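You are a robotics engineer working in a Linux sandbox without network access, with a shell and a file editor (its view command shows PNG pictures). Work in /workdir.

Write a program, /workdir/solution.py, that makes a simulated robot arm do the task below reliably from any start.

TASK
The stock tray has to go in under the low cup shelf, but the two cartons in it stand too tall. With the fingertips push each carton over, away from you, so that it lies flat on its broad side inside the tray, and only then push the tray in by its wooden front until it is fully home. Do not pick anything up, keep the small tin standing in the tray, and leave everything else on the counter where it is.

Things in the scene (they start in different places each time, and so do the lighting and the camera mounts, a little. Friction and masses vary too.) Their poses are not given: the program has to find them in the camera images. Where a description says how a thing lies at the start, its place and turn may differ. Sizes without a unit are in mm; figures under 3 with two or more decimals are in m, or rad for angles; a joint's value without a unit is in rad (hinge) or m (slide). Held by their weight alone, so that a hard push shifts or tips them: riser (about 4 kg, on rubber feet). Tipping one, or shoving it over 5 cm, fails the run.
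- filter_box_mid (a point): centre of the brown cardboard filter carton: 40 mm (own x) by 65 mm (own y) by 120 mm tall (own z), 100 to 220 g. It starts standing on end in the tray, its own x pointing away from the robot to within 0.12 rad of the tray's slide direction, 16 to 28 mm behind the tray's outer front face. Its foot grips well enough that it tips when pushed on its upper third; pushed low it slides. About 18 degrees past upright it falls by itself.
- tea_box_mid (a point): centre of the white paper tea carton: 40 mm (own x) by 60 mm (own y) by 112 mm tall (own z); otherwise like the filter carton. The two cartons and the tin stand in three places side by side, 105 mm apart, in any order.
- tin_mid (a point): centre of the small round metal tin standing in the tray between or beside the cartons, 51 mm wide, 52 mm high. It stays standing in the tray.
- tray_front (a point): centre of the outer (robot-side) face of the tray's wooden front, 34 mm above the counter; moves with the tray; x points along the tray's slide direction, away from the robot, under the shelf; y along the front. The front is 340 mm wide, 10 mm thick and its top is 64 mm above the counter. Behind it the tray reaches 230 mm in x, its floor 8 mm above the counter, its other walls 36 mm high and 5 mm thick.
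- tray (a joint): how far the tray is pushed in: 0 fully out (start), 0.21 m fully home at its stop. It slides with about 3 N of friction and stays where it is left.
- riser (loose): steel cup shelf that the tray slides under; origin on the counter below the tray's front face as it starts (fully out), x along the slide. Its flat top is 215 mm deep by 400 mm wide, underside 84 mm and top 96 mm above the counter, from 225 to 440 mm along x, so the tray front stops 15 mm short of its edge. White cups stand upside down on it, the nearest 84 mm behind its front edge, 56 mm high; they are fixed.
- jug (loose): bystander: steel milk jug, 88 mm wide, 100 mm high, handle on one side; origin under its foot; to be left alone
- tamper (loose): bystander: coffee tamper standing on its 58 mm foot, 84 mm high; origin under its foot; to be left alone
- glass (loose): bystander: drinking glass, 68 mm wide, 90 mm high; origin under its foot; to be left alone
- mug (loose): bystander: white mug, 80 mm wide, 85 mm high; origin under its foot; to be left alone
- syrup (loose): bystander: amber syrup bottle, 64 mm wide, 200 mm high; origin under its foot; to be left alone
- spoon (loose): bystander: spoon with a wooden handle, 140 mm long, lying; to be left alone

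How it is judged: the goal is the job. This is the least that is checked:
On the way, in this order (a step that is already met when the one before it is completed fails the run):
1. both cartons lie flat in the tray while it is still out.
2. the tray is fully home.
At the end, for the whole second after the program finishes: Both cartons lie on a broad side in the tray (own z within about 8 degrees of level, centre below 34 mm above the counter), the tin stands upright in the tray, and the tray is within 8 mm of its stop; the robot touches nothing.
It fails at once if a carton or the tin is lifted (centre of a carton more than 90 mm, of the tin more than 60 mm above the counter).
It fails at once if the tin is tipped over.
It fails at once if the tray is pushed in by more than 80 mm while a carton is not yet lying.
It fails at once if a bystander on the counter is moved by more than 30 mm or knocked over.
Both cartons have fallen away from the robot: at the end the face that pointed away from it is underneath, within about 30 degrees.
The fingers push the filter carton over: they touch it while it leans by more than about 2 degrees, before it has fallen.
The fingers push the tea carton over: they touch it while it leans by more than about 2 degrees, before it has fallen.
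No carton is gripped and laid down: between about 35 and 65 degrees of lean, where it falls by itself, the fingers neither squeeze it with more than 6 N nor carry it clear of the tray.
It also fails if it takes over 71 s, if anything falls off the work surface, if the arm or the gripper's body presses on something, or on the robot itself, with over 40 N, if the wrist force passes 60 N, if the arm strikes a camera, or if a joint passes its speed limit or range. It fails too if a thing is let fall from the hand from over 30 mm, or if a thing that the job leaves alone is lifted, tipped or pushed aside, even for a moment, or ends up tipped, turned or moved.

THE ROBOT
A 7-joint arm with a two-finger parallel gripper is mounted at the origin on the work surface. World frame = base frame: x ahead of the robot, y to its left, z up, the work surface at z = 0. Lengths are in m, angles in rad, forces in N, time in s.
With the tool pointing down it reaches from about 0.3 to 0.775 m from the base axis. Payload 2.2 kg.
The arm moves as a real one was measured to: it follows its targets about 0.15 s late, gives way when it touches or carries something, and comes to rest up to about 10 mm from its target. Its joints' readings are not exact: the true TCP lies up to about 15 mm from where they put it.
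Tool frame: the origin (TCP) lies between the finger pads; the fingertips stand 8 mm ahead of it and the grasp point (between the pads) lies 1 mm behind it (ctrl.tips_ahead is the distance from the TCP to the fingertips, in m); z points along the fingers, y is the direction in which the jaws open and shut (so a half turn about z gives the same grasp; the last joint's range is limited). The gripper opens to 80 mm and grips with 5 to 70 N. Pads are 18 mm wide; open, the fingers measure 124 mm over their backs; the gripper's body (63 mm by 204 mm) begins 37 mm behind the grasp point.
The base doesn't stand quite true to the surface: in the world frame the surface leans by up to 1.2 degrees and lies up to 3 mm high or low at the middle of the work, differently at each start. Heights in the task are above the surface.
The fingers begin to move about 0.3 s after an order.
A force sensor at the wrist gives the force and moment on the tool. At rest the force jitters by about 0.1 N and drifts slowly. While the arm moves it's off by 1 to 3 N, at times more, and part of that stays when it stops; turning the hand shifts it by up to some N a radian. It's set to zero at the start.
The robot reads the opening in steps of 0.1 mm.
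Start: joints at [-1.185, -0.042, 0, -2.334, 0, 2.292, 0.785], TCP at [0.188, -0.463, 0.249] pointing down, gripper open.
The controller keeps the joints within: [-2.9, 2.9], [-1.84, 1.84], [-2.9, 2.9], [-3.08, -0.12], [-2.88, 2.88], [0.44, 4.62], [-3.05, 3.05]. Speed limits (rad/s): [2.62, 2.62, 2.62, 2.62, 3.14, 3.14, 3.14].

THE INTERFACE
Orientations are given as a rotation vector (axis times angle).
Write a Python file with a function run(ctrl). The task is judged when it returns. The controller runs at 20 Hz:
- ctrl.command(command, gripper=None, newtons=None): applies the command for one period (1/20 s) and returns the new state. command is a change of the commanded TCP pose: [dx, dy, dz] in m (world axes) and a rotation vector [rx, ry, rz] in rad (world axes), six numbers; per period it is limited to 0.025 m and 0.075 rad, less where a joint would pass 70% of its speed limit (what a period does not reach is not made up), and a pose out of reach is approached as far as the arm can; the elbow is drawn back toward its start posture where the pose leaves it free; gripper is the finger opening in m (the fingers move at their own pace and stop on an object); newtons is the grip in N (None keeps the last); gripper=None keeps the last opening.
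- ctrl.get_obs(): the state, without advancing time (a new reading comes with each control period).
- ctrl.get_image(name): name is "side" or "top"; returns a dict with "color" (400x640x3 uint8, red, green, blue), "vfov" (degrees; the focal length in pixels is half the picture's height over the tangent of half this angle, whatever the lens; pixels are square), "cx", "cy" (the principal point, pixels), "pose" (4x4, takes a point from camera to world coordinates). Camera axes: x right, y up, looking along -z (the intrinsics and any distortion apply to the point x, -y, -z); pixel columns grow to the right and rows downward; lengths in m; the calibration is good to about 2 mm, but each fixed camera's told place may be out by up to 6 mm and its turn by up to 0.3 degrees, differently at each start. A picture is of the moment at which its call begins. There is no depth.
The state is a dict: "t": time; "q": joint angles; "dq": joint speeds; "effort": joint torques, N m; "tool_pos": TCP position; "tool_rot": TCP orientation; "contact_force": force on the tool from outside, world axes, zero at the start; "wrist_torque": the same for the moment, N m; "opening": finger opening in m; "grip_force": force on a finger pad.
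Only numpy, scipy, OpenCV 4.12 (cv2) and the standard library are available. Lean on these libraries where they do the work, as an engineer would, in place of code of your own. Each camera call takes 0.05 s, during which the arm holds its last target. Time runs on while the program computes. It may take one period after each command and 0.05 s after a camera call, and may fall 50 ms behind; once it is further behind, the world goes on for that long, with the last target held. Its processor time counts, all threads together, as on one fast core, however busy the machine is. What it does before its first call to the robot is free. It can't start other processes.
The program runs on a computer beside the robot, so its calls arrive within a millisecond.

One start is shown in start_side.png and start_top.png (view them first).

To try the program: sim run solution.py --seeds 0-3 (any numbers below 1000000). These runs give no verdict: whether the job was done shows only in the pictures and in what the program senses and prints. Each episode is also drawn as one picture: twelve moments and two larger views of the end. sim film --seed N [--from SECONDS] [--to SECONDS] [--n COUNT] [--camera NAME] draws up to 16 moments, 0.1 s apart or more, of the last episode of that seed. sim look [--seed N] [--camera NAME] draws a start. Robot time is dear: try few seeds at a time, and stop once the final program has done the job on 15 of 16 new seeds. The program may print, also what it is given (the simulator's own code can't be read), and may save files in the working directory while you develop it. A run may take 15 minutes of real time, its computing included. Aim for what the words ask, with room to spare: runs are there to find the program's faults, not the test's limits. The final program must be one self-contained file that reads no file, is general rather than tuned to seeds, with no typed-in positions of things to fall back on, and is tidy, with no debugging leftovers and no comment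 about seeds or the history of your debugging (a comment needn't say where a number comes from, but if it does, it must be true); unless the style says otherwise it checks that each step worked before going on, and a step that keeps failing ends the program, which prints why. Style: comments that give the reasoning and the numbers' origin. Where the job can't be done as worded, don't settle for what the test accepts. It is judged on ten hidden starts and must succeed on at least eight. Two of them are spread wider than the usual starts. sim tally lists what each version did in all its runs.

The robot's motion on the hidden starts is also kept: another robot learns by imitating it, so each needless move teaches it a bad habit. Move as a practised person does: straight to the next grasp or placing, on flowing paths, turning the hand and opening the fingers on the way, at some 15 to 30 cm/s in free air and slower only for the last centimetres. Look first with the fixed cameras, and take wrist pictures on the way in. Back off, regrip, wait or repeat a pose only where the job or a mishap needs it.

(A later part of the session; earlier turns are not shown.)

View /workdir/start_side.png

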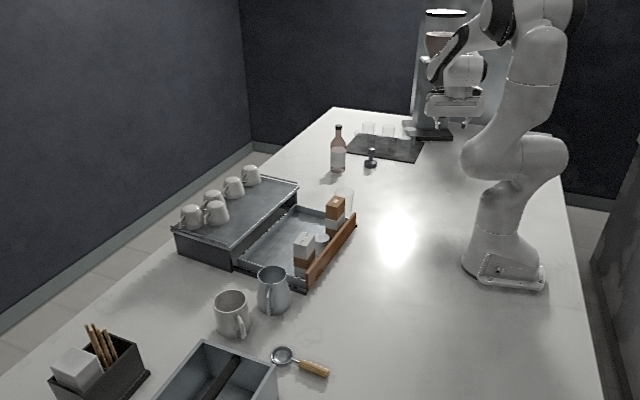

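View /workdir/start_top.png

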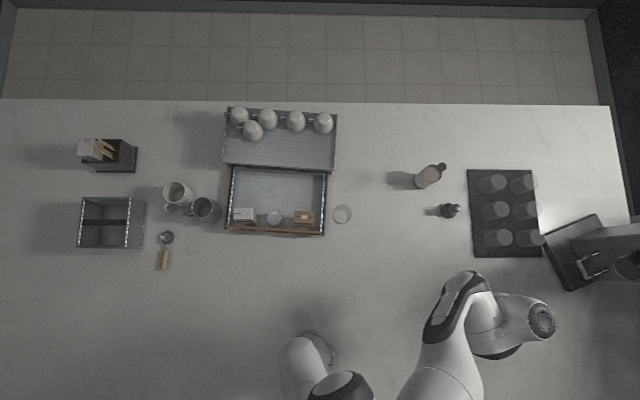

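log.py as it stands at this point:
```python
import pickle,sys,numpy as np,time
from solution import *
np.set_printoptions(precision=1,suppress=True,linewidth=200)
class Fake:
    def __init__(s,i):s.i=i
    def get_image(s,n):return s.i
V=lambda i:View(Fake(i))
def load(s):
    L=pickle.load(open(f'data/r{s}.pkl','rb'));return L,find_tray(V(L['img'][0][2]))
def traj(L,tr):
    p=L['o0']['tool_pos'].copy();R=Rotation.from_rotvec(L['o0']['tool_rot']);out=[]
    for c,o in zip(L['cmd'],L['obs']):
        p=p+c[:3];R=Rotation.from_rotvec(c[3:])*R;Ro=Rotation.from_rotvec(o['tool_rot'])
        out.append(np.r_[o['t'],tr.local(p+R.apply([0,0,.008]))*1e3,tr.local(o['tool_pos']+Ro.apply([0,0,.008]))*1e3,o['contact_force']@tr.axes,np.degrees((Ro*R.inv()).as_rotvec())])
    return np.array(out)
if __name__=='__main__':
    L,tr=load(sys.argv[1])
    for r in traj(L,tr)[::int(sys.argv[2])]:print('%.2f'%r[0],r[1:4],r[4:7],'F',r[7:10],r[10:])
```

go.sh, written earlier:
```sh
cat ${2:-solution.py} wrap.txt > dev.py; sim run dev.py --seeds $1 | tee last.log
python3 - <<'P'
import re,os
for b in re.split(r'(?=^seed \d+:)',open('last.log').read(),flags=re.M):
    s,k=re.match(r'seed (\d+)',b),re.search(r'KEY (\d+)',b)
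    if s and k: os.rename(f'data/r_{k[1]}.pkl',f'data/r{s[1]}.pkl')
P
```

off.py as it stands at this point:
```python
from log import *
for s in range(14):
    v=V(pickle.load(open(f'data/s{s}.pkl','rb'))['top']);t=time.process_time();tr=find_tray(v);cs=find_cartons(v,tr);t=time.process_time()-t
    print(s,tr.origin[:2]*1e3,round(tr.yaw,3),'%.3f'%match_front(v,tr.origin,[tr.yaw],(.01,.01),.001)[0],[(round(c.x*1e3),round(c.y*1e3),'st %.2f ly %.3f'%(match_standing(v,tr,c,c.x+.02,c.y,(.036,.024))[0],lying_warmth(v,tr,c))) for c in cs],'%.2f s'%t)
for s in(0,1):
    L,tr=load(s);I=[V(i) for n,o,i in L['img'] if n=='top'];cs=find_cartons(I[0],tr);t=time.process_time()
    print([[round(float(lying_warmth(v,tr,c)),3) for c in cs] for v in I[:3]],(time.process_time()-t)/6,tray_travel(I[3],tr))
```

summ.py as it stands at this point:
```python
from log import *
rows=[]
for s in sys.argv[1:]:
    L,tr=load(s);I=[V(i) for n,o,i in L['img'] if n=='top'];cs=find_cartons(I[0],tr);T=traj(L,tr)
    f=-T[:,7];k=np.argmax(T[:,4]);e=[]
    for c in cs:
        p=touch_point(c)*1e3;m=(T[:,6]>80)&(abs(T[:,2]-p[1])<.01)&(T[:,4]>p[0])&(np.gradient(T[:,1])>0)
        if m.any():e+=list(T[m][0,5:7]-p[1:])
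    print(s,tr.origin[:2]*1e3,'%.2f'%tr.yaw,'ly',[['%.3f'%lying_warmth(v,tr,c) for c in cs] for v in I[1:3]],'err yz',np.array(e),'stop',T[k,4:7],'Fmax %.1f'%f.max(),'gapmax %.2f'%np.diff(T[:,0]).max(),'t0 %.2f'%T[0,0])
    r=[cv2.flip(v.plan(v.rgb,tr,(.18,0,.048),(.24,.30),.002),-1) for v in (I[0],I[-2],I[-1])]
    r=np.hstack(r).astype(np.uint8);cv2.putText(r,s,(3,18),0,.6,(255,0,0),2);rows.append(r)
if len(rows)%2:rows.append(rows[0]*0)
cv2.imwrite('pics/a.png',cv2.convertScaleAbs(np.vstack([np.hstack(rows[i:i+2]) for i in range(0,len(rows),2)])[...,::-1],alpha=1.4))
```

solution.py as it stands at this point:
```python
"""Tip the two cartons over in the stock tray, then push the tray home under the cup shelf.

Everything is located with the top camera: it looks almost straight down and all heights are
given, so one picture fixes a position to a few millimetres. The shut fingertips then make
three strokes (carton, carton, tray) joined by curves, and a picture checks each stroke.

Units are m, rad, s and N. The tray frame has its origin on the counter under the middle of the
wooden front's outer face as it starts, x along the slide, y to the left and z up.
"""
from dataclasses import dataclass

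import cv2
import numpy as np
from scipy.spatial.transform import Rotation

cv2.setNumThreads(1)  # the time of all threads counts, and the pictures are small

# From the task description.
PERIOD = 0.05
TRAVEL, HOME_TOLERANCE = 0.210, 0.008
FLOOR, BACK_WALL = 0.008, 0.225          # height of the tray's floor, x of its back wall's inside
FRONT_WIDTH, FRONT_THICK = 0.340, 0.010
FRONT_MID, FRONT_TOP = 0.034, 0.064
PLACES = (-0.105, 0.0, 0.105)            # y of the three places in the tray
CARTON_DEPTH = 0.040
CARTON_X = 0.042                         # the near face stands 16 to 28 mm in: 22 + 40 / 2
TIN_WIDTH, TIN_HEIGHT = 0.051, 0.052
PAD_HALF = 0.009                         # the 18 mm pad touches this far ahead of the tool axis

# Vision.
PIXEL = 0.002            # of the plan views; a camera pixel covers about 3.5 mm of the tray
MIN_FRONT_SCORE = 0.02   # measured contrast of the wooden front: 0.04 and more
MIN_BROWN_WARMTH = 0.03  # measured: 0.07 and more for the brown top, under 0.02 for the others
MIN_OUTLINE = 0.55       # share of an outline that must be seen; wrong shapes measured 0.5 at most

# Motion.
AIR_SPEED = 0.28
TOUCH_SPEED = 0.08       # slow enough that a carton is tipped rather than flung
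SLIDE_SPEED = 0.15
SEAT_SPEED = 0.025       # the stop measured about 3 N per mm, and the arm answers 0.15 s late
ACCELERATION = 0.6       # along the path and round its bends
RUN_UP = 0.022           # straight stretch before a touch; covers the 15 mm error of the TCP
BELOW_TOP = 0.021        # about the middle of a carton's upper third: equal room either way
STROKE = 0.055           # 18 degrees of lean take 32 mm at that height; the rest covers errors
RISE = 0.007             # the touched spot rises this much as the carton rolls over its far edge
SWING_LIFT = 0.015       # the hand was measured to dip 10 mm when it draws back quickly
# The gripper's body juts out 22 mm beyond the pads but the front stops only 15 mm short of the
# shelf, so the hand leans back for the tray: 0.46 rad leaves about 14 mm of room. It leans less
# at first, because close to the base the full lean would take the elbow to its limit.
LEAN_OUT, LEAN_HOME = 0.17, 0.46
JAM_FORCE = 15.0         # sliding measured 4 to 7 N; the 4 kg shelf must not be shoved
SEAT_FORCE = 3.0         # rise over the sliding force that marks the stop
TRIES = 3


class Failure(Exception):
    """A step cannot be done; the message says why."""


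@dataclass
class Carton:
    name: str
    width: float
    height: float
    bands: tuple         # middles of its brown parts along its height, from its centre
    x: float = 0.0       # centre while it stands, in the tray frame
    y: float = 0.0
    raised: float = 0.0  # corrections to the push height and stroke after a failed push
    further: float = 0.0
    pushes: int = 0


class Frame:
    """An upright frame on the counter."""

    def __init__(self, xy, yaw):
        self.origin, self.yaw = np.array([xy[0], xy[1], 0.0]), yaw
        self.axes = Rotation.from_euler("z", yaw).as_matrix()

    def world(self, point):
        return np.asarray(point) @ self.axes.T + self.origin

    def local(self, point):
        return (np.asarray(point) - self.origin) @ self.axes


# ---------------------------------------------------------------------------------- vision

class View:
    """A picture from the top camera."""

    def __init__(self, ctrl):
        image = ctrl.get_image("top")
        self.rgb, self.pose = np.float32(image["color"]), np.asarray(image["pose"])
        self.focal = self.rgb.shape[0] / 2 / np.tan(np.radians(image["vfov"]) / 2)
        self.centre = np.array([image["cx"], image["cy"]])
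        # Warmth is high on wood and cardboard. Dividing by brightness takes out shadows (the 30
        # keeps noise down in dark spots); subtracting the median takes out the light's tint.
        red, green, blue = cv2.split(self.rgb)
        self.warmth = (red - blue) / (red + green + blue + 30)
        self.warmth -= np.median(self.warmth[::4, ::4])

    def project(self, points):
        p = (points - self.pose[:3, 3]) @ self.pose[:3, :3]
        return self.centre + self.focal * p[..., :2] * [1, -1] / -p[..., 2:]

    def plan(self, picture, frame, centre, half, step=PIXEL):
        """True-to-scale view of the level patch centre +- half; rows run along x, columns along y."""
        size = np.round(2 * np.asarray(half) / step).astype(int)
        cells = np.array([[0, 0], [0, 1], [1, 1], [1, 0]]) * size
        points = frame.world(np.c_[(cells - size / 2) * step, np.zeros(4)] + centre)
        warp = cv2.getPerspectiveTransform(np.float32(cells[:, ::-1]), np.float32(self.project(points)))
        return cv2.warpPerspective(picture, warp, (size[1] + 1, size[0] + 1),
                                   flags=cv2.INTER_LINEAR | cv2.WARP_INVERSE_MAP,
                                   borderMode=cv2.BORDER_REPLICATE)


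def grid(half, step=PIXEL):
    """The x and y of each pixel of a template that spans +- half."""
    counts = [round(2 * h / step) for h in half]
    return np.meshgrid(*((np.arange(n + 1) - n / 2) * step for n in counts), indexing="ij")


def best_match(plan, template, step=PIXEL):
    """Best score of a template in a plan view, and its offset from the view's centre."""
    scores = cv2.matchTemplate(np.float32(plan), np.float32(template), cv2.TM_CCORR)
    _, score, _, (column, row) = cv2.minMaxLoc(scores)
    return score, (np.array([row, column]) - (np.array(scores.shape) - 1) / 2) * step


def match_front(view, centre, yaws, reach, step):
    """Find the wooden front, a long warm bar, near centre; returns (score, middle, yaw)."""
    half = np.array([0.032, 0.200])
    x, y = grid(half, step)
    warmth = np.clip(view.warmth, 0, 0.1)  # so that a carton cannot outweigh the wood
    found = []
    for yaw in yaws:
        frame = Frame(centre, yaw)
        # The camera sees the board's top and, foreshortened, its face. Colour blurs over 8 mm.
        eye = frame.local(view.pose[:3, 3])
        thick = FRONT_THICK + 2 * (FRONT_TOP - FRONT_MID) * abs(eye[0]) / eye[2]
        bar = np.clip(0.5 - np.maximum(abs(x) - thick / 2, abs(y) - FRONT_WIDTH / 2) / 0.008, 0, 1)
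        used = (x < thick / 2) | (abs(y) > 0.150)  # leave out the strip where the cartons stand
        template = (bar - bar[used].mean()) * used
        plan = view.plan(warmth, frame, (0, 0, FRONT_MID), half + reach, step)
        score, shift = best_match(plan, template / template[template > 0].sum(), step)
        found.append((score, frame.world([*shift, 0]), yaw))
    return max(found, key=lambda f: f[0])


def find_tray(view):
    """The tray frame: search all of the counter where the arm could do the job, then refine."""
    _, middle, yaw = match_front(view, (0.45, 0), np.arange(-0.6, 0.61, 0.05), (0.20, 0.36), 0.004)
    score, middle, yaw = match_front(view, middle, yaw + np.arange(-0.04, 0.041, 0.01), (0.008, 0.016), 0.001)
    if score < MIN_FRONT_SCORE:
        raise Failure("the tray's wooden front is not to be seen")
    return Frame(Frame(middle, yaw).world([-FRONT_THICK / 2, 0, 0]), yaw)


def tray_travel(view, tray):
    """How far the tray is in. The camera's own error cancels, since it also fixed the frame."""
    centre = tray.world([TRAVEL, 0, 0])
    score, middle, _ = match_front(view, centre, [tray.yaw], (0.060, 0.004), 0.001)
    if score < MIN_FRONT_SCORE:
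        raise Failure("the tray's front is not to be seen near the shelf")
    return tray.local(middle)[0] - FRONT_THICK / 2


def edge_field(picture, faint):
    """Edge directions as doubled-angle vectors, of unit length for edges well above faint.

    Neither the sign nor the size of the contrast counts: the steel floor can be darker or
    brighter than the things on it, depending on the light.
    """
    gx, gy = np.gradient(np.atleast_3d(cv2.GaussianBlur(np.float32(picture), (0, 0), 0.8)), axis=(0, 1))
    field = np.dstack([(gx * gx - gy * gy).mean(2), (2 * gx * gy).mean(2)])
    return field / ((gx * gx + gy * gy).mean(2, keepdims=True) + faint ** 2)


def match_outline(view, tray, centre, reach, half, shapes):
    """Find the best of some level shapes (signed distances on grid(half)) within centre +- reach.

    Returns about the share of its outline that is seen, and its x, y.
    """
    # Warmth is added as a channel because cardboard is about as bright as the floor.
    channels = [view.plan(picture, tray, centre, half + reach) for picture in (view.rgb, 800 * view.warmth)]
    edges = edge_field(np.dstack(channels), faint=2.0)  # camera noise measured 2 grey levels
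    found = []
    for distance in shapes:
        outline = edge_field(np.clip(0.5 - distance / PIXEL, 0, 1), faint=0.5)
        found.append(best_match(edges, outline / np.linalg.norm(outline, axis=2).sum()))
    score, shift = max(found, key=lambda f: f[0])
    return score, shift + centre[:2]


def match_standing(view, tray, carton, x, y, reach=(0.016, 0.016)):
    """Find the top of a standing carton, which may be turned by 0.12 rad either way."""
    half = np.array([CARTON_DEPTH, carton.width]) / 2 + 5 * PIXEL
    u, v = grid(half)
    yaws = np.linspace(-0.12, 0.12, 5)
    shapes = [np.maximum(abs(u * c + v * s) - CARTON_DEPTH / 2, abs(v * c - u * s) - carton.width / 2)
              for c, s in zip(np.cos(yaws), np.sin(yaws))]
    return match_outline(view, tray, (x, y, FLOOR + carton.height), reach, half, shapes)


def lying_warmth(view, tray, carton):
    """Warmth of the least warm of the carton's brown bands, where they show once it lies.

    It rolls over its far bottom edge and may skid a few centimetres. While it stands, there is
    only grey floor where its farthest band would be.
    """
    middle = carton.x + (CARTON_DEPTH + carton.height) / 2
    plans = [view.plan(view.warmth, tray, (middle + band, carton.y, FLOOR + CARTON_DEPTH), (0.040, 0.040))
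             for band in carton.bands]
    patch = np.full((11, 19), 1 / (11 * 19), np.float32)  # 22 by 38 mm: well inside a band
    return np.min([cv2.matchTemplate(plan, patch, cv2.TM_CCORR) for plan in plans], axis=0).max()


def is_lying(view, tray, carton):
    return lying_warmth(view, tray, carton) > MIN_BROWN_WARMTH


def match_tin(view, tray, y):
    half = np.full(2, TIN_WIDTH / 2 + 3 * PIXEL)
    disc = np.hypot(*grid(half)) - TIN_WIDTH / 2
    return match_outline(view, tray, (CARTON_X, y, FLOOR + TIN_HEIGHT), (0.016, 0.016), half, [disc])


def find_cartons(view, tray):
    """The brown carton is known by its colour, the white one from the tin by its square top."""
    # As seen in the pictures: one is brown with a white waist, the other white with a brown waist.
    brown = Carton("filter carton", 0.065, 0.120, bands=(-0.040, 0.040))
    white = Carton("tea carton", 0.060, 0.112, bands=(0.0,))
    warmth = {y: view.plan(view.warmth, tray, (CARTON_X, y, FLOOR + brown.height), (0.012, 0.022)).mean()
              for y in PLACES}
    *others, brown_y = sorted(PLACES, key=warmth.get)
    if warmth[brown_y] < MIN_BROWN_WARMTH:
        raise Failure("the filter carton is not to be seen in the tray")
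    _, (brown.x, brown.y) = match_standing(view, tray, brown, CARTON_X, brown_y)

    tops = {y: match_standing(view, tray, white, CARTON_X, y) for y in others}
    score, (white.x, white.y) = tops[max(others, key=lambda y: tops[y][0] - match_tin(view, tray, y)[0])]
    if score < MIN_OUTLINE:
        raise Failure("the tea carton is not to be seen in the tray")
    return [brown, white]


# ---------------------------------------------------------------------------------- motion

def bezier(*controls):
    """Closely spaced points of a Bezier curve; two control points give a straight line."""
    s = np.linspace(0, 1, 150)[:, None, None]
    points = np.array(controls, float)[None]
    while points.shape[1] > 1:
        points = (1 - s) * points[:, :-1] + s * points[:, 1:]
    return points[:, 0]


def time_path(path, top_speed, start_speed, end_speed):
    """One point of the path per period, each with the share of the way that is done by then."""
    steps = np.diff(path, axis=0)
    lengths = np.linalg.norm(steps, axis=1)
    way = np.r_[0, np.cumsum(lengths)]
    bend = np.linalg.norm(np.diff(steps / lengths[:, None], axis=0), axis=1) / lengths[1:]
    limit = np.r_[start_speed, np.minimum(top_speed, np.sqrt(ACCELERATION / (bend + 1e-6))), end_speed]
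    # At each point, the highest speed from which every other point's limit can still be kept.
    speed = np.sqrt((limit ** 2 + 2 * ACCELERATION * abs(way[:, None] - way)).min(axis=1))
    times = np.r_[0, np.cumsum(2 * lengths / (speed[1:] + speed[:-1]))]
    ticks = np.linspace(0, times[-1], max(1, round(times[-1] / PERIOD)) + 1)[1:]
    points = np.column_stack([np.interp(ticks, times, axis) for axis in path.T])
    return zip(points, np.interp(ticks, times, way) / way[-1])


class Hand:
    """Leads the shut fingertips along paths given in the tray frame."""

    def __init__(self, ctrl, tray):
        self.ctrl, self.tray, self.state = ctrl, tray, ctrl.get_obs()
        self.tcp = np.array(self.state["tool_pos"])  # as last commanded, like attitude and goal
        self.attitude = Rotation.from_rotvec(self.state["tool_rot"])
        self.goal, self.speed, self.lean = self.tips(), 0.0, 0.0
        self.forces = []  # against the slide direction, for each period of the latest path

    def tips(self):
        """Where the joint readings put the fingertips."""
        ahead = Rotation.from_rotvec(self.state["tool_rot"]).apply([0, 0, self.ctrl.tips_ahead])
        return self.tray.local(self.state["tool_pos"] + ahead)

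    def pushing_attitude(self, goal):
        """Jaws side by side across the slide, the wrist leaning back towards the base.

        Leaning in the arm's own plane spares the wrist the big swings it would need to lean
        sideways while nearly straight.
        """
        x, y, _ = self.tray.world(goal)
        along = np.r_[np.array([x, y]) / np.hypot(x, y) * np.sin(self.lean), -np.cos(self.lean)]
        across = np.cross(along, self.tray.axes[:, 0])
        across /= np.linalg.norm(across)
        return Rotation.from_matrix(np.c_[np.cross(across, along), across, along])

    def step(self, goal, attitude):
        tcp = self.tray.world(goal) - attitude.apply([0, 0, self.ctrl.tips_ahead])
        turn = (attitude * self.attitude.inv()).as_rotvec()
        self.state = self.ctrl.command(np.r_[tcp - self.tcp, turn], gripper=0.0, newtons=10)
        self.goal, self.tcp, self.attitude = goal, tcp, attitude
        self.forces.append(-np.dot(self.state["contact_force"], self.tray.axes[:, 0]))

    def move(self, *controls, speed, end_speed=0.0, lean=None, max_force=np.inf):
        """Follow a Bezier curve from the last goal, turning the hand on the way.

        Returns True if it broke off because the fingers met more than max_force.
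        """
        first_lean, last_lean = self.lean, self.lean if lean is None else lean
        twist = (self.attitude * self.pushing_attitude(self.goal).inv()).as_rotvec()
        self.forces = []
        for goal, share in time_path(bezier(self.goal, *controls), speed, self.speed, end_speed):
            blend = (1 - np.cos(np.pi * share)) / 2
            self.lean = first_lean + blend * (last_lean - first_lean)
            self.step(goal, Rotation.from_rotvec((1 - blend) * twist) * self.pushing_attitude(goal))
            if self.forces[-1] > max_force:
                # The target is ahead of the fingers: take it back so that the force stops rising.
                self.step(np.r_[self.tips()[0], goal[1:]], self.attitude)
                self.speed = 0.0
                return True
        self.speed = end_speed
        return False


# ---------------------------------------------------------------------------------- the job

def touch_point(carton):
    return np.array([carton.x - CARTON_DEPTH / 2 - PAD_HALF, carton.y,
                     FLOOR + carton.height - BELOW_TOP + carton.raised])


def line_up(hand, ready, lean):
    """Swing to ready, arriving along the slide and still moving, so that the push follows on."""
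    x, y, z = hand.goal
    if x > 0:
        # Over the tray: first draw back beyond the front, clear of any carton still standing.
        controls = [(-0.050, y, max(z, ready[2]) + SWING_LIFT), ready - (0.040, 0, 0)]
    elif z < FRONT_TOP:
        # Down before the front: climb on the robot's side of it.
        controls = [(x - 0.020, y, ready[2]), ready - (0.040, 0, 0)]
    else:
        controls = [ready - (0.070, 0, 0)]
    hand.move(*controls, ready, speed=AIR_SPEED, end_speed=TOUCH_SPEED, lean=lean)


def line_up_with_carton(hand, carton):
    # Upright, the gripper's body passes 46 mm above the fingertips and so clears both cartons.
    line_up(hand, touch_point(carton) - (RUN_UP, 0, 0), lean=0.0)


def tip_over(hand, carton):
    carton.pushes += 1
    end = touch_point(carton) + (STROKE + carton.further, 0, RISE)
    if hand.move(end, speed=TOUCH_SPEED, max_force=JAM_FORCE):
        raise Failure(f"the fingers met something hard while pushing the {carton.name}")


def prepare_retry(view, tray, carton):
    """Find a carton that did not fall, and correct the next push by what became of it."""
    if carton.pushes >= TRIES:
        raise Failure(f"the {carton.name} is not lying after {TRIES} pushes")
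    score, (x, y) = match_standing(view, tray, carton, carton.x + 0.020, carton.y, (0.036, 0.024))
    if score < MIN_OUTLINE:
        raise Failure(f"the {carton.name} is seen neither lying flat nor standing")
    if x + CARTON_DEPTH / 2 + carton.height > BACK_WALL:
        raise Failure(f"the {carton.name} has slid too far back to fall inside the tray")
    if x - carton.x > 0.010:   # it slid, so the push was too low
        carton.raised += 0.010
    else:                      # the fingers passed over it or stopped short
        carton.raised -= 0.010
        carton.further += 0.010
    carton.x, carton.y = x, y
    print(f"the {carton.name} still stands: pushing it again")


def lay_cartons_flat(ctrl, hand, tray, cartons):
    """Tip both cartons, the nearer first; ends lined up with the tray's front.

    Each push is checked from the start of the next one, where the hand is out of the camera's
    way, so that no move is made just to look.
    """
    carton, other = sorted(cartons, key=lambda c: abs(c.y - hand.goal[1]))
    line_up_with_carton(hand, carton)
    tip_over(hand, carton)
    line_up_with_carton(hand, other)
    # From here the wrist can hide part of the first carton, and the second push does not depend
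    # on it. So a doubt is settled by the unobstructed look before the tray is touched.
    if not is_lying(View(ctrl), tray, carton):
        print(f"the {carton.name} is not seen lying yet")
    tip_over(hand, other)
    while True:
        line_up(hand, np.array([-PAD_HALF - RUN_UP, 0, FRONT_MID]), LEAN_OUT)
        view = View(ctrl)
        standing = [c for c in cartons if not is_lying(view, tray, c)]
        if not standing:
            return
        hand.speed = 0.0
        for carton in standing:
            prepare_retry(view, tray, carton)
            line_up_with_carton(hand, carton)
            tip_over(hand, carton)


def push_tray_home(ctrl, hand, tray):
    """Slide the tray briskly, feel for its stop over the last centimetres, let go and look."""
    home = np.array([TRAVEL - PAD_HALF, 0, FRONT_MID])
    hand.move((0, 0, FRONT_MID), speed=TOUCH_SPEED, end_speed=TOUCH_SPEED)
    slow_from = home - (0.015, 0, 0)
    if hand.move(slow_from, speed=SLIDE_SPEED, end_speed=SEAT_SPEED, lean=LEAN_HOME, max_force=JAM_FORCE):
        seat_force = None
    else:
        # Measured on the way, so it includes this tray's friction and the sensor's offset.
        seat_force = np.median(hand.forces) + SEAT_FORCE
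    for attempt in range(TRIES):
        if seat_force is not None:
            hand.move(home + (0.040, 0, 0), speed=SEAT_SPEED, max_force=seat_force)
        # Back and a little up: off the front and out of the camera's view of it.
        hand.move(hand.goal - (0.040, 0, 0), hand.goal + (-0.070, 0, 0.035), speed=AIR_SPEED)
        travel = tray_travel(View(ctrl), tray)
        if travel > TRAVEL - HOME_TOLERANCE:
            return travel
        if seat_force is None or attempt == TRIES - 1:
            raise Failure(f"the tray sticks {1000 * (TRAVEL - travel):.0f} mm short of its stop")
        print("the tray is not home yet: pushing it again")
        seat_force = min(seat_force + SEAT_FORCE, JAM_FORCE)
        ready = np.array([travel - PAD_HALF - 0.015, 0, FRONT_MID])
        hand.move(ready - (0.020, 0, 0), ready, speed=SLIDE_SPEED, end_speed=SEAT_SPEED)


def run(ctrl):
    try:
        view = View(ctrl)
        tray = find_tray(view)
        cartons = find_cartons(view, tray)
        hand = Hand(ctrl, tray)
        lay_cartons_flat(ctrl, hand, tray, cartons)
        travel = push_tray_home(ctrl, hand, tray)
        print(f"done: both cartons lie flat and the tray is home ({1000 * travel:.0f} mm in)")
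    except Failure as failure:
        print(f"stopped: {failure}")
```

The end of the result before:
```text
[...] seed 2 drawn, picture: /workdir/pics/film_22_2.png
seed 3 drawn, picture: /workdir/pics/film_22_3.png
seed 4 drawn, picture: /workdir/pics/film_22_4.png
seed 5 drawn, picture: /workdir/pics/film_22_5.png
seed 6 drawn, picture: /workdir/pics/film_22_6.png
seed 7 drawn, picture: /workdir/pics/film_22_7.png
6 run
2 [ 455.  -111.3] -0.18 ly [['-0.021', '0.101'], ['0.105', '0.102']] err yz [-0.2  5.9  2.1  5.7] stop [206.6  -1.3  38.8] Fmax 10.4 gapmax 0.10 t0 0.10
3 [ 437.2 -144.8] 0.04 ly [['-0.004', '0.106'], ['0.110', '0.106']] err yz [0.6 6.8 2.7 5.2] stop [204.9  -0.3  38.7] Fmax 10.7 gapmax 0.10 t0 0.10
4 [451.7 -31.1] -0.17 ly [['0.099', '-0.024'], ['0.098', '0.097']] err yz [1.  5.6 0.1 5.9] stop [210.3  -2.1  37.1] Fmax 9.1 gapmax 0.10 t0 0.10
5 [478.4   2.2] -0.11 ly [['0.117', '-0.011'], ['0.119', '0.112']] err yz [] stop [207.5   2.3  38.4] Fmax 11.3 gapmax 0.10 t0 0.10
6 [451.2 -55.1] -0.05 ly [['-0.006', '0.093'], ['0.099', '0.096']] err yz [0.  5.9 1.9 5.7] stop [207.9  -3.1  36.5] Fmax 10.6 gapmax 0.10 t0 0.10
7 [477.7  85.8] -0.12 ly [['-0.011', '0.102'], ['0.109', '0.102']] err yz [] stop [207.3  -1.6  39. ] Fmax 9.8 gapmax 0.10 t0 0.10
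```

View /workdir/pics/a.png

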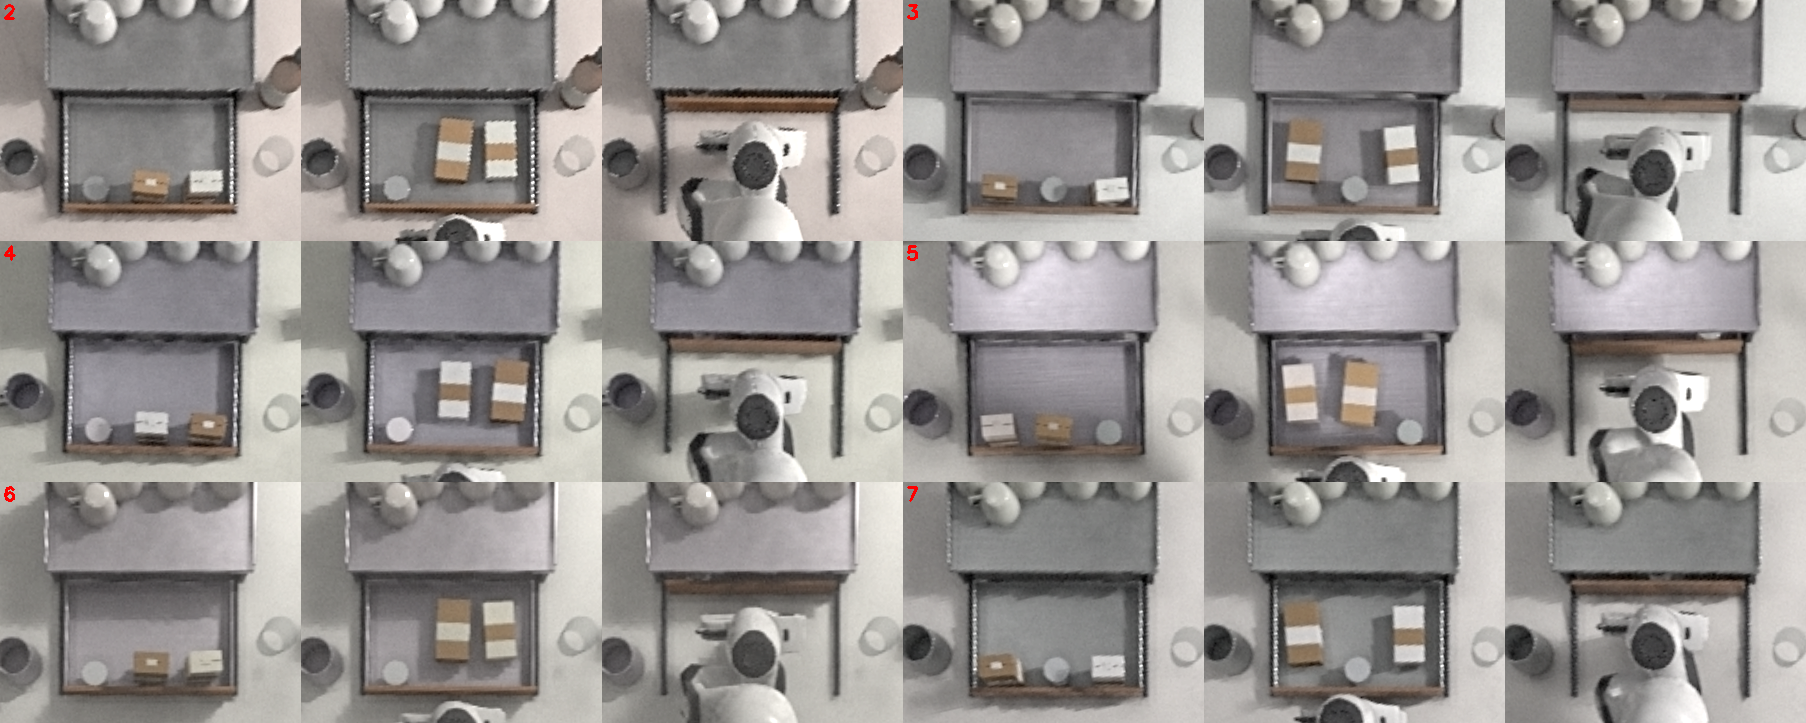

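```bash
cd /workdir; cat solution.py > probe.py; cat >> probe.py <<'E'

def run(ctrl):
    view=View(ctrl);tray=find_tray(view);h=Hand(ctrl,tray)
    h.move((-.04,0,.10),(-.04,0,.025),speed=.3,end_speed=.02)
    g=h.goal.copy();f=[]
    for i in range(60):
        g=g-(0,0,.001);h.step(g,h.attitude);f.append(h.state['contact_force'][2])
        if i>8 and f[-1]>np.median(f)+3:break
    print('counter at reading z = %.1f mm'%(1e3*h.tips()[2]))
E
sim run probe.py --seeds 0-7 | grep counter
sed 's/^BELOW_TOP = 0.021/BELOW_TOP = -0.003/' solution.py > f1.py
sed 's/^SEAT_FORCE = 3.0/SEAT_FORCE = 3.0/; s/seat_force = np.median(hand.forces) + SEAT_FORCE/seat_force = np.median(hand.forces) - 1.5/; s/^BELOW_TOP = 0.021/BELOW_TOP = 0.040/' solution.py > f2.py
bash go.sh 8 f1.py; bash go.sh 9 f2.py; python3 summ.py 8 9; python3 log.py 8 3
```

View /workdir/pics/a.png

```text
    counter at reading z = 5.2 mm
    counter at reading z = 6.2 mm
    counter at reading z = 2.1 mm
    counter at reading z = -1.5 mm
    counter at reading z = 8.8 mm
    counter at reading z = 4.0 mm
    counter at reading z = 8.5 mm
    counter at reading z = 6.7 mm
seed 8: ran (10.1 s)
  peaks (forces smoothed over 0.04 s; joint_speed as a share of its limit): {'wrist_N': 18.24, 'joint_speed': 0.44}
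  printed:
    the tea carton is not seen lying yet
    the filter carton still stands: pushing it again
    stopped: the tea carton is seen neither lying flat nor standing
    KEY 3008756
seed 8 drawn, picture: /workdir/pics/film_31_8.png
1 run
seed 9: ran (14.65 s)
  peaks (forces smoothed over 0.04 s; joint_speed as a share of its limit): {'wrist_N': 11.11, 'joint_speed': 0.35}
  printed:
    the tray is not home yet: pushing it again
    done: both cartons lie flat and the tray is home (205 mm in)
    KEY 3233023
seed 9 drawn, picture: /workdir/pics/film_32_9.png
1 run
8 [440.1  46.1] 0.13 ly [['-0.032', '-0.031'], ['-0.024', '-0.031']] err yz [] stop [ 86.3  -9.4 149.9] Fmax 1.7 gapmax 0.10 t0 0.10
9 [484.5  15.4] 0.13 ly [['0.112', '-0.019'], ['0.113', '0.102']] err yz [  1.8 -13.2  -0.2 -13. ] stop [199.7  -1.7  37.1] Fmax 10.5 gapmax 0.10 t0 0.10
0.10 [-314.9 -469.9  240.1] [-316.  -471.6  240.6] F [-0.1 -0.1 -0.1] [ 0.  0. -0.]
0.25 [-309.5 -461.8  237.4] [-315.5 -470.7  239.8] F [-0.  -0.3 -0.1] [ 0.1  0.  -0. ]
0.40 [-295.9 -441.6  230.8] [-310.  -464.   234.7] F [-0.1 -0.7  0.2] [ 0.7  0.3 -0.4]
0.55 [-275.  -410.9  220.7] [-294.7 -445.4  224.8] F [-0.6  0.3 -1.3] [ 1.8  1.  -2.3]
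0.70 [-251.8 -377.3  209.7] [-271.4 -415.3  213.9] F [ 0.1 -0.5  0.3] [ 2.   1.6 -5. ]
0.85 [-228.1 -343.9  198.7] [-246.6 -379.4  203.3] F [ 1.7  0.6 -1.5] [ 1.8  2.1 -8.2]
1.00 [-204.1 -310.7  187.8] [-223.4 -344.   193.1] F [ 0.1 -1.9 -1.1] [  1.3   2.3 -10.7]
1.15 [-179.6 -277.9  177.1] [-200.7 -310.1  182.7] F [ 2.4  2.  -0.6] [  1.    2.2 -12.2]
1.30 [-154.5 -245.4  166.4] [-177.  -276.8  172.4] F [ 2.3  0.8 -0. ] [  0.7   2.1 -12.5]
1.45 [-128.6 -213.6  156. ] [-153.3 -243.5  164.2] F [-0.7 -0.6  0.8] [  0.3   1.9 -12. ]
1.60 [-101.5 -182.6  145.8] [-129.8 -210.7  158.4] F [ 0.8 -0.2  0.3] [ -0.3   1.4 -10.5]
1.75 [ -72.7 -153.1  136.2] [-105.6 -178.6  150.3] F [ 1.4  0.1 -1.2] [-0.5  0.9 -8.4]
1.90 [ -42.4 -127.8  127.9] [ -79.  -147.6  141.7] F [ 1.   0.3 -0.9] [-0.3  0.4 -5.8]
2.05 [ -17.9 -114.9  123.6] [ -49.8 -123.   135.2] F [ 0.7  0.8 -2. ] [ 0.   0.  -1.9]
2.20 [  -3.1 -113.   123.4] [ -24.7 -110.6  130.1] F [1.5 0.5 0.1] [ 0.2 -0.1 -0.1]
2.35 [   8.7 -113.   124.4] [  -7.1 -109.4  127. ] F [ 2.2  0.2 -0. ] [ 0.5 -0.4  0.3]
2.50 [  20.4 -113.   125.5] [   5.7 -112.   126.9] F [ 1.3 -0.5 -0.6] [ 0.5 -0.9  0.3]
2.65 [  32.2 -113.   126.6] [  18.2 -111.7  128.4] F [ 0.8  0.  -1.1] [ 0.5 -1.5  0.4]
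2.80 [  43.9 -113.   127.6] [  30.  -110.9  129.9] F [ 1.5 -0.5  0.1] [ 0.6 -1.6  0.4]
2.95 [  55.7 -113.   128.7] [  41.5 -111.   131.1] F [ 1.3 -0.3 -0.7] [ 0.6 -1.6  0.4]
3.10 [  67.1 -113.   129.7] [  53.2 -111.   132. ] F [ 0.5 -1.3  0.5] [ 0.7 -1.6  0.4]
3.25 [  68.7 -113.   130.2] [  64.2 -110.9  132.7] F [ 1.4  0.  -0.4] [ 0.8 -1.6  0.4]
3.40 [  58.2 -112.7  131.5] [  67.7 -111.4  131.1] F [0.9 0.  0.1] [ 0.8 -1.3  0.4]
3.55 [  34.1 -109.3  134.3] [  62.3 -113.   127.7] F [ 1.9  0.4 -0.2] [ 0.7 -0.7  0.1]
3.70 [  1.  -96.6 136.9] [  46.9 -112.6  128.8] F [ 4.2 -2.3  6.9] [ 0.3 -0.  -0.1]
3.85 [-23.8 -74.7 137.3] [  13.7 -102.1  132. ] F [ 3.5 -3.3 -0.6] [-0.1  1.2 -0.2]
4.00 [-36.3 -47.5 135.6] [-19.4 -76.6 129.4] F [-0.8  0.4 -0.3] [-0.   2.3  0.6]
4.15 [-35.4 -22.5 133.1] [-34.4 -47.6 129.9] F [-0.5 -0.3 -0. ] [-0.1  2.   1.3]
4.30 [-24.6  -8.4 131.3] [-35.6 -22.1 130.6] F [ 0.9  0.6 -0.6] [-0.3  1.4  1.4]
4.50 [-11.1  -6.  131.4] [-26.3  -6.7 134.6] F [0.9 0.1 0.5] [-0.3  0.4  1. ]
4.65 [  0.7  -6.  132.4] [-16.7  -6.  136.3] F [0.7 0.4 0.1] [ 0.  -0.1  0.7]
4.80 [ 12.4  -6.  133.5] [ -4.7  -6.4 136.8] F [ 1.2  0.4 -0.6] [ 0.4 -0.5  0.4]
4.95 [ 24.2  -6.  134.6] [  8.5  -6.  137.1] F [ 0.4  0.8 -0.3] [ 0.6 -0.9  0.4]
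5.10 [ 35.9  -6.  135.6] [ 21.3  -5.6 137.6] F [ 0.3  0.6 -0.4] [ 0.8 -1.4  0.3]
5.25 [ 47.7  -6.  136.7] [ 33.2  -5.4 138.4] F [ 1.   0.6 -0.8] [ 0.8 -1.5  0.3]
5.40 [ 59.1  -6.  137.7] [ 44.9  -5.4 139.7] F [ 0.3 -0.6 -0.6] [ 0.9 -1.5  0.3]
5.55 [ 60.7  -6.  138.2] [ 55.9  -5.3 140.5] F [ 1.  -0.1 -0. ] [ 1.  -1.4  0.3]
5.70 [ 50.2  -6.  139.1] [ 59.4  -5.4 138.8] F [ 0.9 -0.  -0.7] [ 1.  -1.   0.3]
5.85 [ 26.   -5.8 138.1] [ 54.   -5.8 135.1] F [ 2.1 -0.1  1. ] [0.8 0.4 0.3]
6.00 [ -6.5  -5.  127.5] [ 39.5  -6.3 136.2] F [ 6.1  0.9 12.3] [0.2 2.6 0.3]
6.15 [-32.1  -3.8 106.1] [ 14.2  -5.6 135.8] F [ 5.4 -0.2 10.5] [-0.5  2.9  0.5]
6.30 [-47.2  -2.2  77.2] [-33.4  -4.6 104.1] F [-1.2  1.  -0.9] [-0.7  4.9  0.4]
6.45 [-48.8  -0.9  50.6] [-56.5  -4.   78.1] F [-0.5  0.   0.3] [-0.4  3.6  0.4]
6.60 [-40.   -0.1  36.5] [-58.2  -2.9  57.4] F [0.8 0.1 0.5] [-0.2  2.   0.3]
6.80 [-31.2  -0.   35.3] [-44.3  -0.3  38.1] F [ 0.6  0.6 -0.4] [0.  1.1 0.3]
6.95 [-33.1  -0.1  46.2] [-34.5  -0.6  35.2] F [1.4 0.1 0.1] [0.  0.7 0.4]
7.10 [-36.4  -0.5  71.4] [-31.2  -0.7  39.2] F [ 0.6  0.9 -0.8] [ 0.2 -1.2  0.4]
7.25 [-36.3  -2.4 106.5] [-27.2   1.   56.8] F [-0.2  0.1 -2.9] [ 0.6 -4.1  0.1]
7.40 [-27.4  -5.3 129.1] [-23.6  -2.7  93.5] F [-1.3  0.2 -1.6] [ 0.3 -4.2 -0.4]
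7.55 [ -9.1  -8.4 139.2] [-19.6  -7.  129.3] F [ 1.  -0.3  2.2] [-0.2 -3.8 -0.5]
7.70 [ 14.2 -10.  141. ] [ -9.5  -8.2 145.4] F [-0.   0.5  0.3] [-0.4 -3.2 -0.5]
7.85 [ 26.8 -10.  141.7] [  9.3  -8.5 149.9] F [1.1 0.7 0.8] [-0.3 -2.4 -0.5]
8.00 [ 38.6 -10.  142.8] [ 24.1  -8.2 145.4] F [1.  0.5 0.5] [-0.  -1.7 -0.5]
8.15 [ 50.3 -10.  143.9] [ 36.4  -8.6 143.7] F [ 0.2 -0.5  0.2] [ 0.1 -1.5 -0.6]
8.30 [ 62.1 -10.  144.9] [ 48.1  -9.2 145.9] F [ 1.8 -0.1  0.5] [ 0.3 -1.5 -0.6]
8.45 [ 73.9 -10.  146. ] [ 59.3  -9.6 147.9] F [ 0.5  0.5 -0.1] [ 0.4 -1.6 -0.7]
8.60 [ 85.6 -10.  147.1] [ 70.8  -9.7 148.9] F [0.6 0.  1.1] [ 0.5 -1.5 -0.7]
8.75 [ 95.2 -10.  147.9] [ 82.5  -9.5 149.7] F [0.6 1.2 0. ] [ 0.6 -1.5 -0.6]
```

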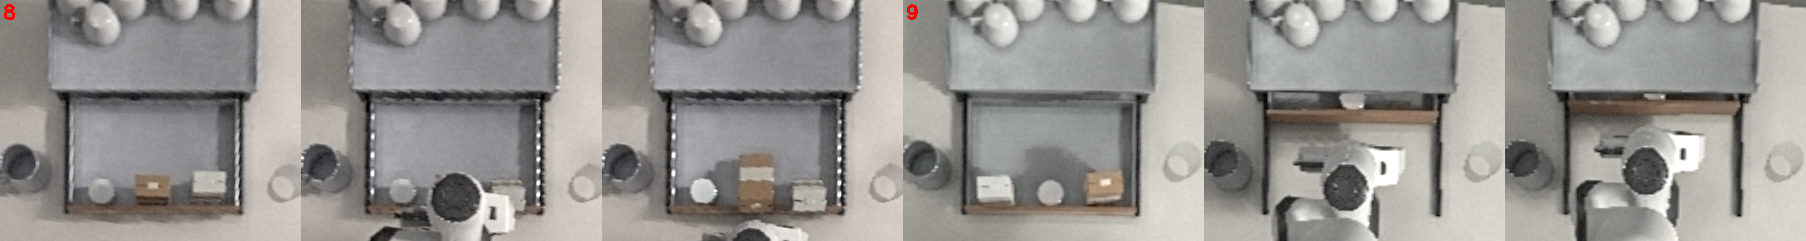

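```bash
cd /workdir; python3 - <<'E'
s=open('solution.py').read()
def rep(a,b):
    global s
    assert s.count(a)==1,a
    s=s.replace(a,b)
rep('''RUN_UP = 0.022 ''','''TURN_RATE = 1.35         # the controller drops whatever passes 0.075 rad a period (1.5 rad/s)
RUN_UP = 0.022 ''')
rep('''SWING_LIFT = 0.015       # the hand was measured to dip 10 mm when it draws back quickly''',
'''SWING_LIFT = 0.025       # of a Bezier handle; makes up for a measured 10 mm dip on drawing back''')
rep('''        self.forces = []
        for goal, share in time_path(bezier(self.goal, *controls), speed, self.speed, end_speed):
''','''        path = bezier(self.goal, *controls)
        # The cosine blend below turns pi / 2 times as fast in the middle as on average.
        turn = np.pi / 2 * (np.linalg.norm(twist) + abs(last_lean - first_lean))
        length = np.linalg.norm(np.diff(path, axis=0), axis=1).sum()
        speed = min(speed, TURN_RATE * length / (turn + 1e-6))
        self.forces = []
        for goal, share in time_path(path, speed, self.speed, end_speed):
''')
rep('''        controls = [(-0.050, y, max(z, ready[2]) + SWING_LIFT), ready - (0.040, 0, 0)]
''','''        controls = [(x - 0.040, y, z + SWING_LIFT), (-0.070, y, z), ready - (0.035, 0, 0)]
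''')
rep('''            prepare_retry(view, tray, carton)
            line_up''','''            prepare_retry(view, tray, carton)
        for carton in standing:
            line_up''')
rep("sliding measured 4 to 7 N","sliding measured 3 to 7 N")
rep("# measured: 0.07 and more for the brown top, under 0.02 for the others","# measured: 0.07 and more on cardboard, under 0.02 on paper and steel")
a=s.index('def push_tray_home');b=s.index('def run(')
s=s[:a]+'''def push_tray_home(ctrl, hand, tray):
    """Slide the tray briskly, feel for its stop over the last centimetres, let go and look."""
    home = np.array([TRAVEL - PAD_HALF, 0, FRONT_MID])
    hand.move((0, 0, FRONT_MID), speed=TOUCH_SPEED, end_speed=TOUCH_SPEED)
    # The fingers trail the target by some 20 mm, so they creep for the last 30 mm or so.
    blocked = hand.move(home - (0.010, 0, 0), speed=SLIDE_SPEED, end_speed=SEAT_SPEED,
                        lean=LEAN_HOME, max_force=JAM_FORCE)
    sliding_force = np.median(hand.forces)  # includes this tray's friction and the sensor's offset
    for attempt in range(1, TRIES + 1):
        if not blocked:
            hand.move(home + (0.040, 0, 0), speed=SEAT_SPEED,
                      max_force=min(sliding_force + attempt * SEAT_FORCE, JAM_FORCE))
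        # Back and a little up: off the front and out of the camera's view of it.
        hand.move(hand.goal - (0.040, 0, 0), hand.goal + (-0.070, 0, 0.035), speed=AIR_SPEED)
        travel = tray_travel(View(ctrl), tray)
        if travel > TRAVEL - HOME_TOLERANCE:
            return travel
        if blocked or attempt == TRIES:
            raise Failure(f"the tray sticks {1000 * (TRAVEL - travel):.0f} mm short of its stop")
        print("the tray is not home yet: pushing it again")
        ready = np.array([travel - PAD_HALF - 0.015, 0, FRONT_MID])
        hand.move(ready - (0.020, 0, 0), ready, speed=SLIDE_SPEED, end_speed=SEAT_SPEED)


'''+s[b:]
open('solution.py','w').write(s)
open('f1.py','w').write(s.replace("STROKE + carton.further,","(STROKE if carton.pushes>1 or carton.bands[0] else .018) + carton.further,"))
E
sed -i 's/abs(T\[:,2\]-p\[1\])<.01/abs(T[:,2]-p[1])<.3/' summ.py
python3 - <<'E'
from log import *
w=[];r=[]
for s in range(14):
    v=V(pickle.load(open(f'data/s{s}.pkl','rb'))['top']);tr=find_tray(v);b,t=find_cartons(v,tr)
    ty=[y for y in PLACES if min(abs(y-b.y),abs(y-t.y))>.04][0]
    w.append([match_standing(v,tr,t,CARTON_X,ty)[0],match_tin(v,tr,t.y)[0]]);r.append([match_standing(v,tr,t,t.x,t.y)[0],match_tin(v,tr,ty)[0]])
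print('wrong',np.max(w,0).tolist(),'right',np.min(r,0).tolist())
E
bash go.sh 8 f1.py; python3 summ.py 8;python3 log.py 8 3 | sed -n 14,75p
```

View /workdir/pics/a.png

```text
wrong [0.44275611639022827, 0.4965248703956604] right [0.7887521982192993, 0.6623918414115906]
seed 8: ran (14.8 s)
  peaks (forces smoothed over 0.04 s; joint_speed as a share of its limit): {'wrist_N': 10.39, 'joint_speed': 0.39}
  printed:
    the tea carton is not seen lying yet
    the tea carton still stands: pushing it again
    done: both cartons lie flat and the tray is home (209 mm in)
    KEY 3008756
seed 8 drawn, picture: /workdir/pics/film_33_8.png
1 run
8 [440.1  46.1] 0.13 ly [['-0.032', '-0.028'], ['0.109', '-0.028']] err yz [0.1 6.  1.  7.2] stop [207.8  -2.6  37.6] Fmax 8.5 gapmax 0.10 t0 0.10
2.05 [ -24.9 -117.5  100.8] [ -58.5 -130.1  115. ] F [ 0.6  0.6 -2.1] [ 0.   0.1 -2.6]
2.20 [  -7. -113.   99.] [ -31.6 -113.1  108. ] F [1.3 0.5 0.1] [ 0.2  0.  -0.3]
2.35 [   5.3 -113.   101.2] [ -11.2 -108.3  103.9] F [ 2.4  0.5 -0. ] [ 0.5 -0.3  0.3]
2.50 [  17.7 -113.   103.3] [   2.9 -111.6  103.7] F [ 1.3 -0.5 -0.7] [ 0.6 -1.   0.3]
2.65 [  29.8 -113.   105.4] [  15.8 -112.   106.2] F [ 0.8 -0.1 -1.1] [ 0.6 -1.5  0.3]
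2.80 [  32.2 -113.   106.5] [  27.1 -111.1  108.9] F [ 1.5 -0.6  0.6] [ 0.6 -1.5  0.3]
2.95 [  22.1 -112.9  111.3] [  30.7 -111.7  108.8] F [ 1.2  0.1 -0.2] [ 0.6 -1.3  0.4]
3.10 [  -1.9 -110.   116.3] [  26.1 -113.3  106.7] F [ 1.5 -1.1  0.5] [ 0.5 -0.7  0.1]
3.25 [-26.  -98.1 115.5] [   6.7 -112.5  104.4] F [ 1.6 -0.7 -1.3] [ 0.3  0.5 -0.3]
3.40 [-40.5 -76.7 112.2] [ -20.1 -100.9  105.3] F [ 0.3 -1.2  0.4] [ 0.2  1.7 -0.3]
3.55 [-43.5 -47.1 108.9] [-38.  -78.4 105.7] F [ 0.1  0.2 -0.5] [0.1 1.9 0.7]
3.70 [-34.2 -19.2 107.2] [-42.8 -47.6 104.5] F [ 0.4 -1.   0.7] [-0.1  1.6  1.4]
3.85 [-19.6  -6.7 107. ] [-36.7 -18.1 105.9] F [ 2.2 -0.2 -1.5] [-0.1  1.   1.4]
4.05 [ -7.2  -6.  107.7] [-21.3  -3.8 112.4] F [1.1 1.7 0.9] [ 0.1 -0.3  0.8]
4.20 [  4.6  -6.  108.8] [-11.7  -5.9 112.6] F [-0.3 -0.2 -0.2] [ 0.4 -0.6  0.4]
4.35 [ 16.3  -6.  109.9] [  1.1  -6.7 112.8] F [ 0.4  0.4 -0.3] [ 0.6 -1.1  0.3]
4.50 [ 28.1  -6.  110.9] [ 13.6  -5.6 113.1] F [ 0.7 -0.5  0.3] [ 0.8 -1.4  0.3]
4.65 [ 39.9  -6.  112. ] [ 25.2  -5.5 114.3] F [0.6 0.2 0.4] [ 0.8 -1.4  0.3]
4.80 [ 51.6  -6.  113.1] [ 36.9  -5.5 115.8] F [ 1.1  0.4 -0.4] [ 0.9 -1.4  0.3]
4.95 [ 61.2  -6.  113.9] [ 48.6  -5.3 116.7] F [ 0.4  0.7 -0.2] [ 0.9 -1.4  0.3]
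5.10 [ 59.4  -6.  115.5] [ 58.3  -5.2 116.7] F [ 1.1  0.4 -0. ] [ 1.  -1.3  0.3]
5.25 [ 44.9  -6.  120.7] [ 59.   -5.6 115.2] F [ 1.1  0.2 -0. ] [ 0.9 -0.7  0.3]
5.40 [ 16.3  -5.8 121.4] [ 51.2  -6.1 112.8] F [ 1.7 -0.7 -0.9] [0.6 1.2 0.3]
5.55 [-16.5  -5.  110.1] [ 24.4  -7.  109.9] F [ 1.  -0.6  0.1] [-0.2  4.5  0.3]
5.70 [-40.4  -3.8  89.1] [-11.5  -5.8 100.8] F [ 0.3 -0.3 -0.9] [-0.6  5.4  0.2]
5.85 [-50.9  -2.2  64.6] [-43.   -4.1  83.4] F [-0.1  0.   0.7] [-0.4  4.5  0.2]
6.00 [-47.8  -0.8  44.4] [-58.3  -4.5  67.8] F [ 0.6 -0.4  0.1] [-0.4  2.8  0.3]
6.15 [-35.6  -0.1  34.6] [-57.1  -2.4  51.5] F [ 0.4 -0.3 -0.4] [-0.1  1.6  0.2]
6.35 [-32.1  -0.1  37. ] [-39.9  -0.1  37.2] F [ 2.7  1.4 -0.8] [-0.   1.   0.4]
6.50 [-37.2  -4.6  51.7] [-34.5  -0.7  35.7] F [ 0.9 -0.4  0.1] [0.1 0.5 0.4]
6.65 [-42.1 -23.1  69.4] [-32.1  -3.5  41.9] F [0.7 1.  0.1] [ 0.7 -1.7  0. ]
6.80 [-41.3 -57.9  82.5] [-33.  -21.5  57.4] F [0.5 2.4 0.1] [ 0.7 -4.3 -0.6]
6.95 [-31.7 -92.8  87.9] [-36.2 -61.5  76.7] F [-0.1  0.7  2.8] [-0.4 -4.7 -1.1]
7.10 [ -17.1 -110.3   89. ] [-30.9 -98.3  90.8] F [1.  0.  0.4] [-0.9 -3.1 -1.1]
7.25 [  -3.  -113.    89.3] [ -19.2 -113.    96.4] F [ 0.2 -1.4 -0.4] [-0.9 -2.  -0.7]
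7.40 [   9.  -113.    90.3] [  -6.1 -115.4   94.9] F [-0.4 -0.1 -0.7] [-0.8 -1.6 -0.5]
7.55 [  21.1 -113.    91.3] [   6.1 -115.3   93.1] F [ 1.  -0.1  0.3] [-0.7 -1.4 -0.1]
7.70 [  33.1 -113.    92.2] [  18.4 -115.    94.1] F [ 0.7  0.4 -0.2] [-0.6 -1.4  0.3]
7.85 [  45.2 -113.    93.2] [  29.9 -115.    95.9] F [-0.   0.6  0.8] [-0.6 -1.4  0.6]
8.00 [  57.2 -113.    94.2] [  41.7 -114.9   97.5] F [0.5 0.4 1.2] [-0.6 -1.4  0.9]
8.15 [  69.3 -113.    95.1] [  53.9 -114.5   98.1] F [ 0.1 -0.5  0.5] [-0.5 -1.5  1.1]
8.30 [  79.2 -113.    96. ] [  66.1 -114.1   98.5] F [ 1.8 -0.   0.6] [-0.4 -1.5  1.1]
8.45 [  77.4 -113.    97.5] [  76.1 -113.8   98.7] F [1.3 0.5 0.1] [-0.4 -1.4  1.1]
8.60 [  62.9 -112.7  102.6] [  76.9 -114.2   97.5] F [0.9 0.2 0.9] [-0.3 -0.9  1. ]
8.75 [  34.6 -109.6  104.5] [  68.9 -115.4   95. ] F [ 1.9  1.2 -0.1] [-0.2  0.6  0.6]
8.90 [ -0.4 -98.5  97.6] [  42.5 -112.4   92.9] F [ 3.6  0.1 -0.5] [0.1 3.6 0.1]
9.05 [-28.4 -79.1  83.8] [   6.2 -101.6   87.3] F [1.4 0.  1.5] [0.1 5.  0.2]
9.20 [-45.7 -53.   66.3] [-27.6 -81.7  74.6] F [-0.5 -0.4 -0.7] [-0.2  5.   0.8]
9.35 [-50.  -25.3  48.8] [-49.1 -53.1  61.2] F [ 0.2  0.5 -0.1] [-0.4  3.9  0.8]
9.50 [-42.9  -5.9  37.4] [-55.8 -22.4  51.6] F [-1.5  3.4  0.2] [-0.3  2.3  0.9]
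9.65 [-31.  -0.  34.] [-50.7  -2.   42.4] F [-0.5  0.5 -0.3] [-0.   1.3  1.1]
9.85 [-19.4  -0.   34. ] [-35.1   1.4  37. ] F [ 1.2  0.1 -0.3] [0.1 0.7 1. ]
10.00 [-7.8 -0.  34. ] [-23.2  -0.7  37.8] F [ 0.9 -0.5 -0.2] [ 0.1 -0.   0.8]
10.15 [ 4.7 -0.  34. ] [-10.8  -1.2  39. ] F [0.7 0.3 0.3] [ 0.1 -0.8  0.8]
10.30 [25.6 -0.  34. ] [ 0.2 -1.7 38.7] F [-3.5  1.1  3.3] [ 0.  -0.1  0.8]
10.45 [47.9 -0.  34. ] [15.3 -1.8 39.1] F [-4.  -0.1 -1. ] [-0.2  1.3  0.8]
10.60 [70.2 -0.  34. ] [36.8 -2.  38.9] F [-2.3  0.7  0.7] [-0.4  2.6  0.9]
10.75 [92.5 -0.  34. ] [58.4 -2.1 38.9] F [-2.7 -0.6  0. ] [-0.6  4.2  0.9]
10.90 [114.8  -0.   34. ] [79.5 -2.1 38.7] F [-4.3 -0.8 -0.3] [-0.7  4.9  0.9]
11.05 [137.1  -0.   34. ] [101.2  -2.   38.4] F [-3.1 -0.4 -0.4] [-0.6  4.8  0.9]
11.20 [159.4  -0.   34. ] [123.1  -2.   38.2] F [-4.6 -0.2  1.2] [-0.5  4.2  0.8]
11.35 [180.6  -0.   34. ] [145.1  -2.1  38. ] F [-3.2 -2.1  0.8] [-0.4  3.2  0.8]
```

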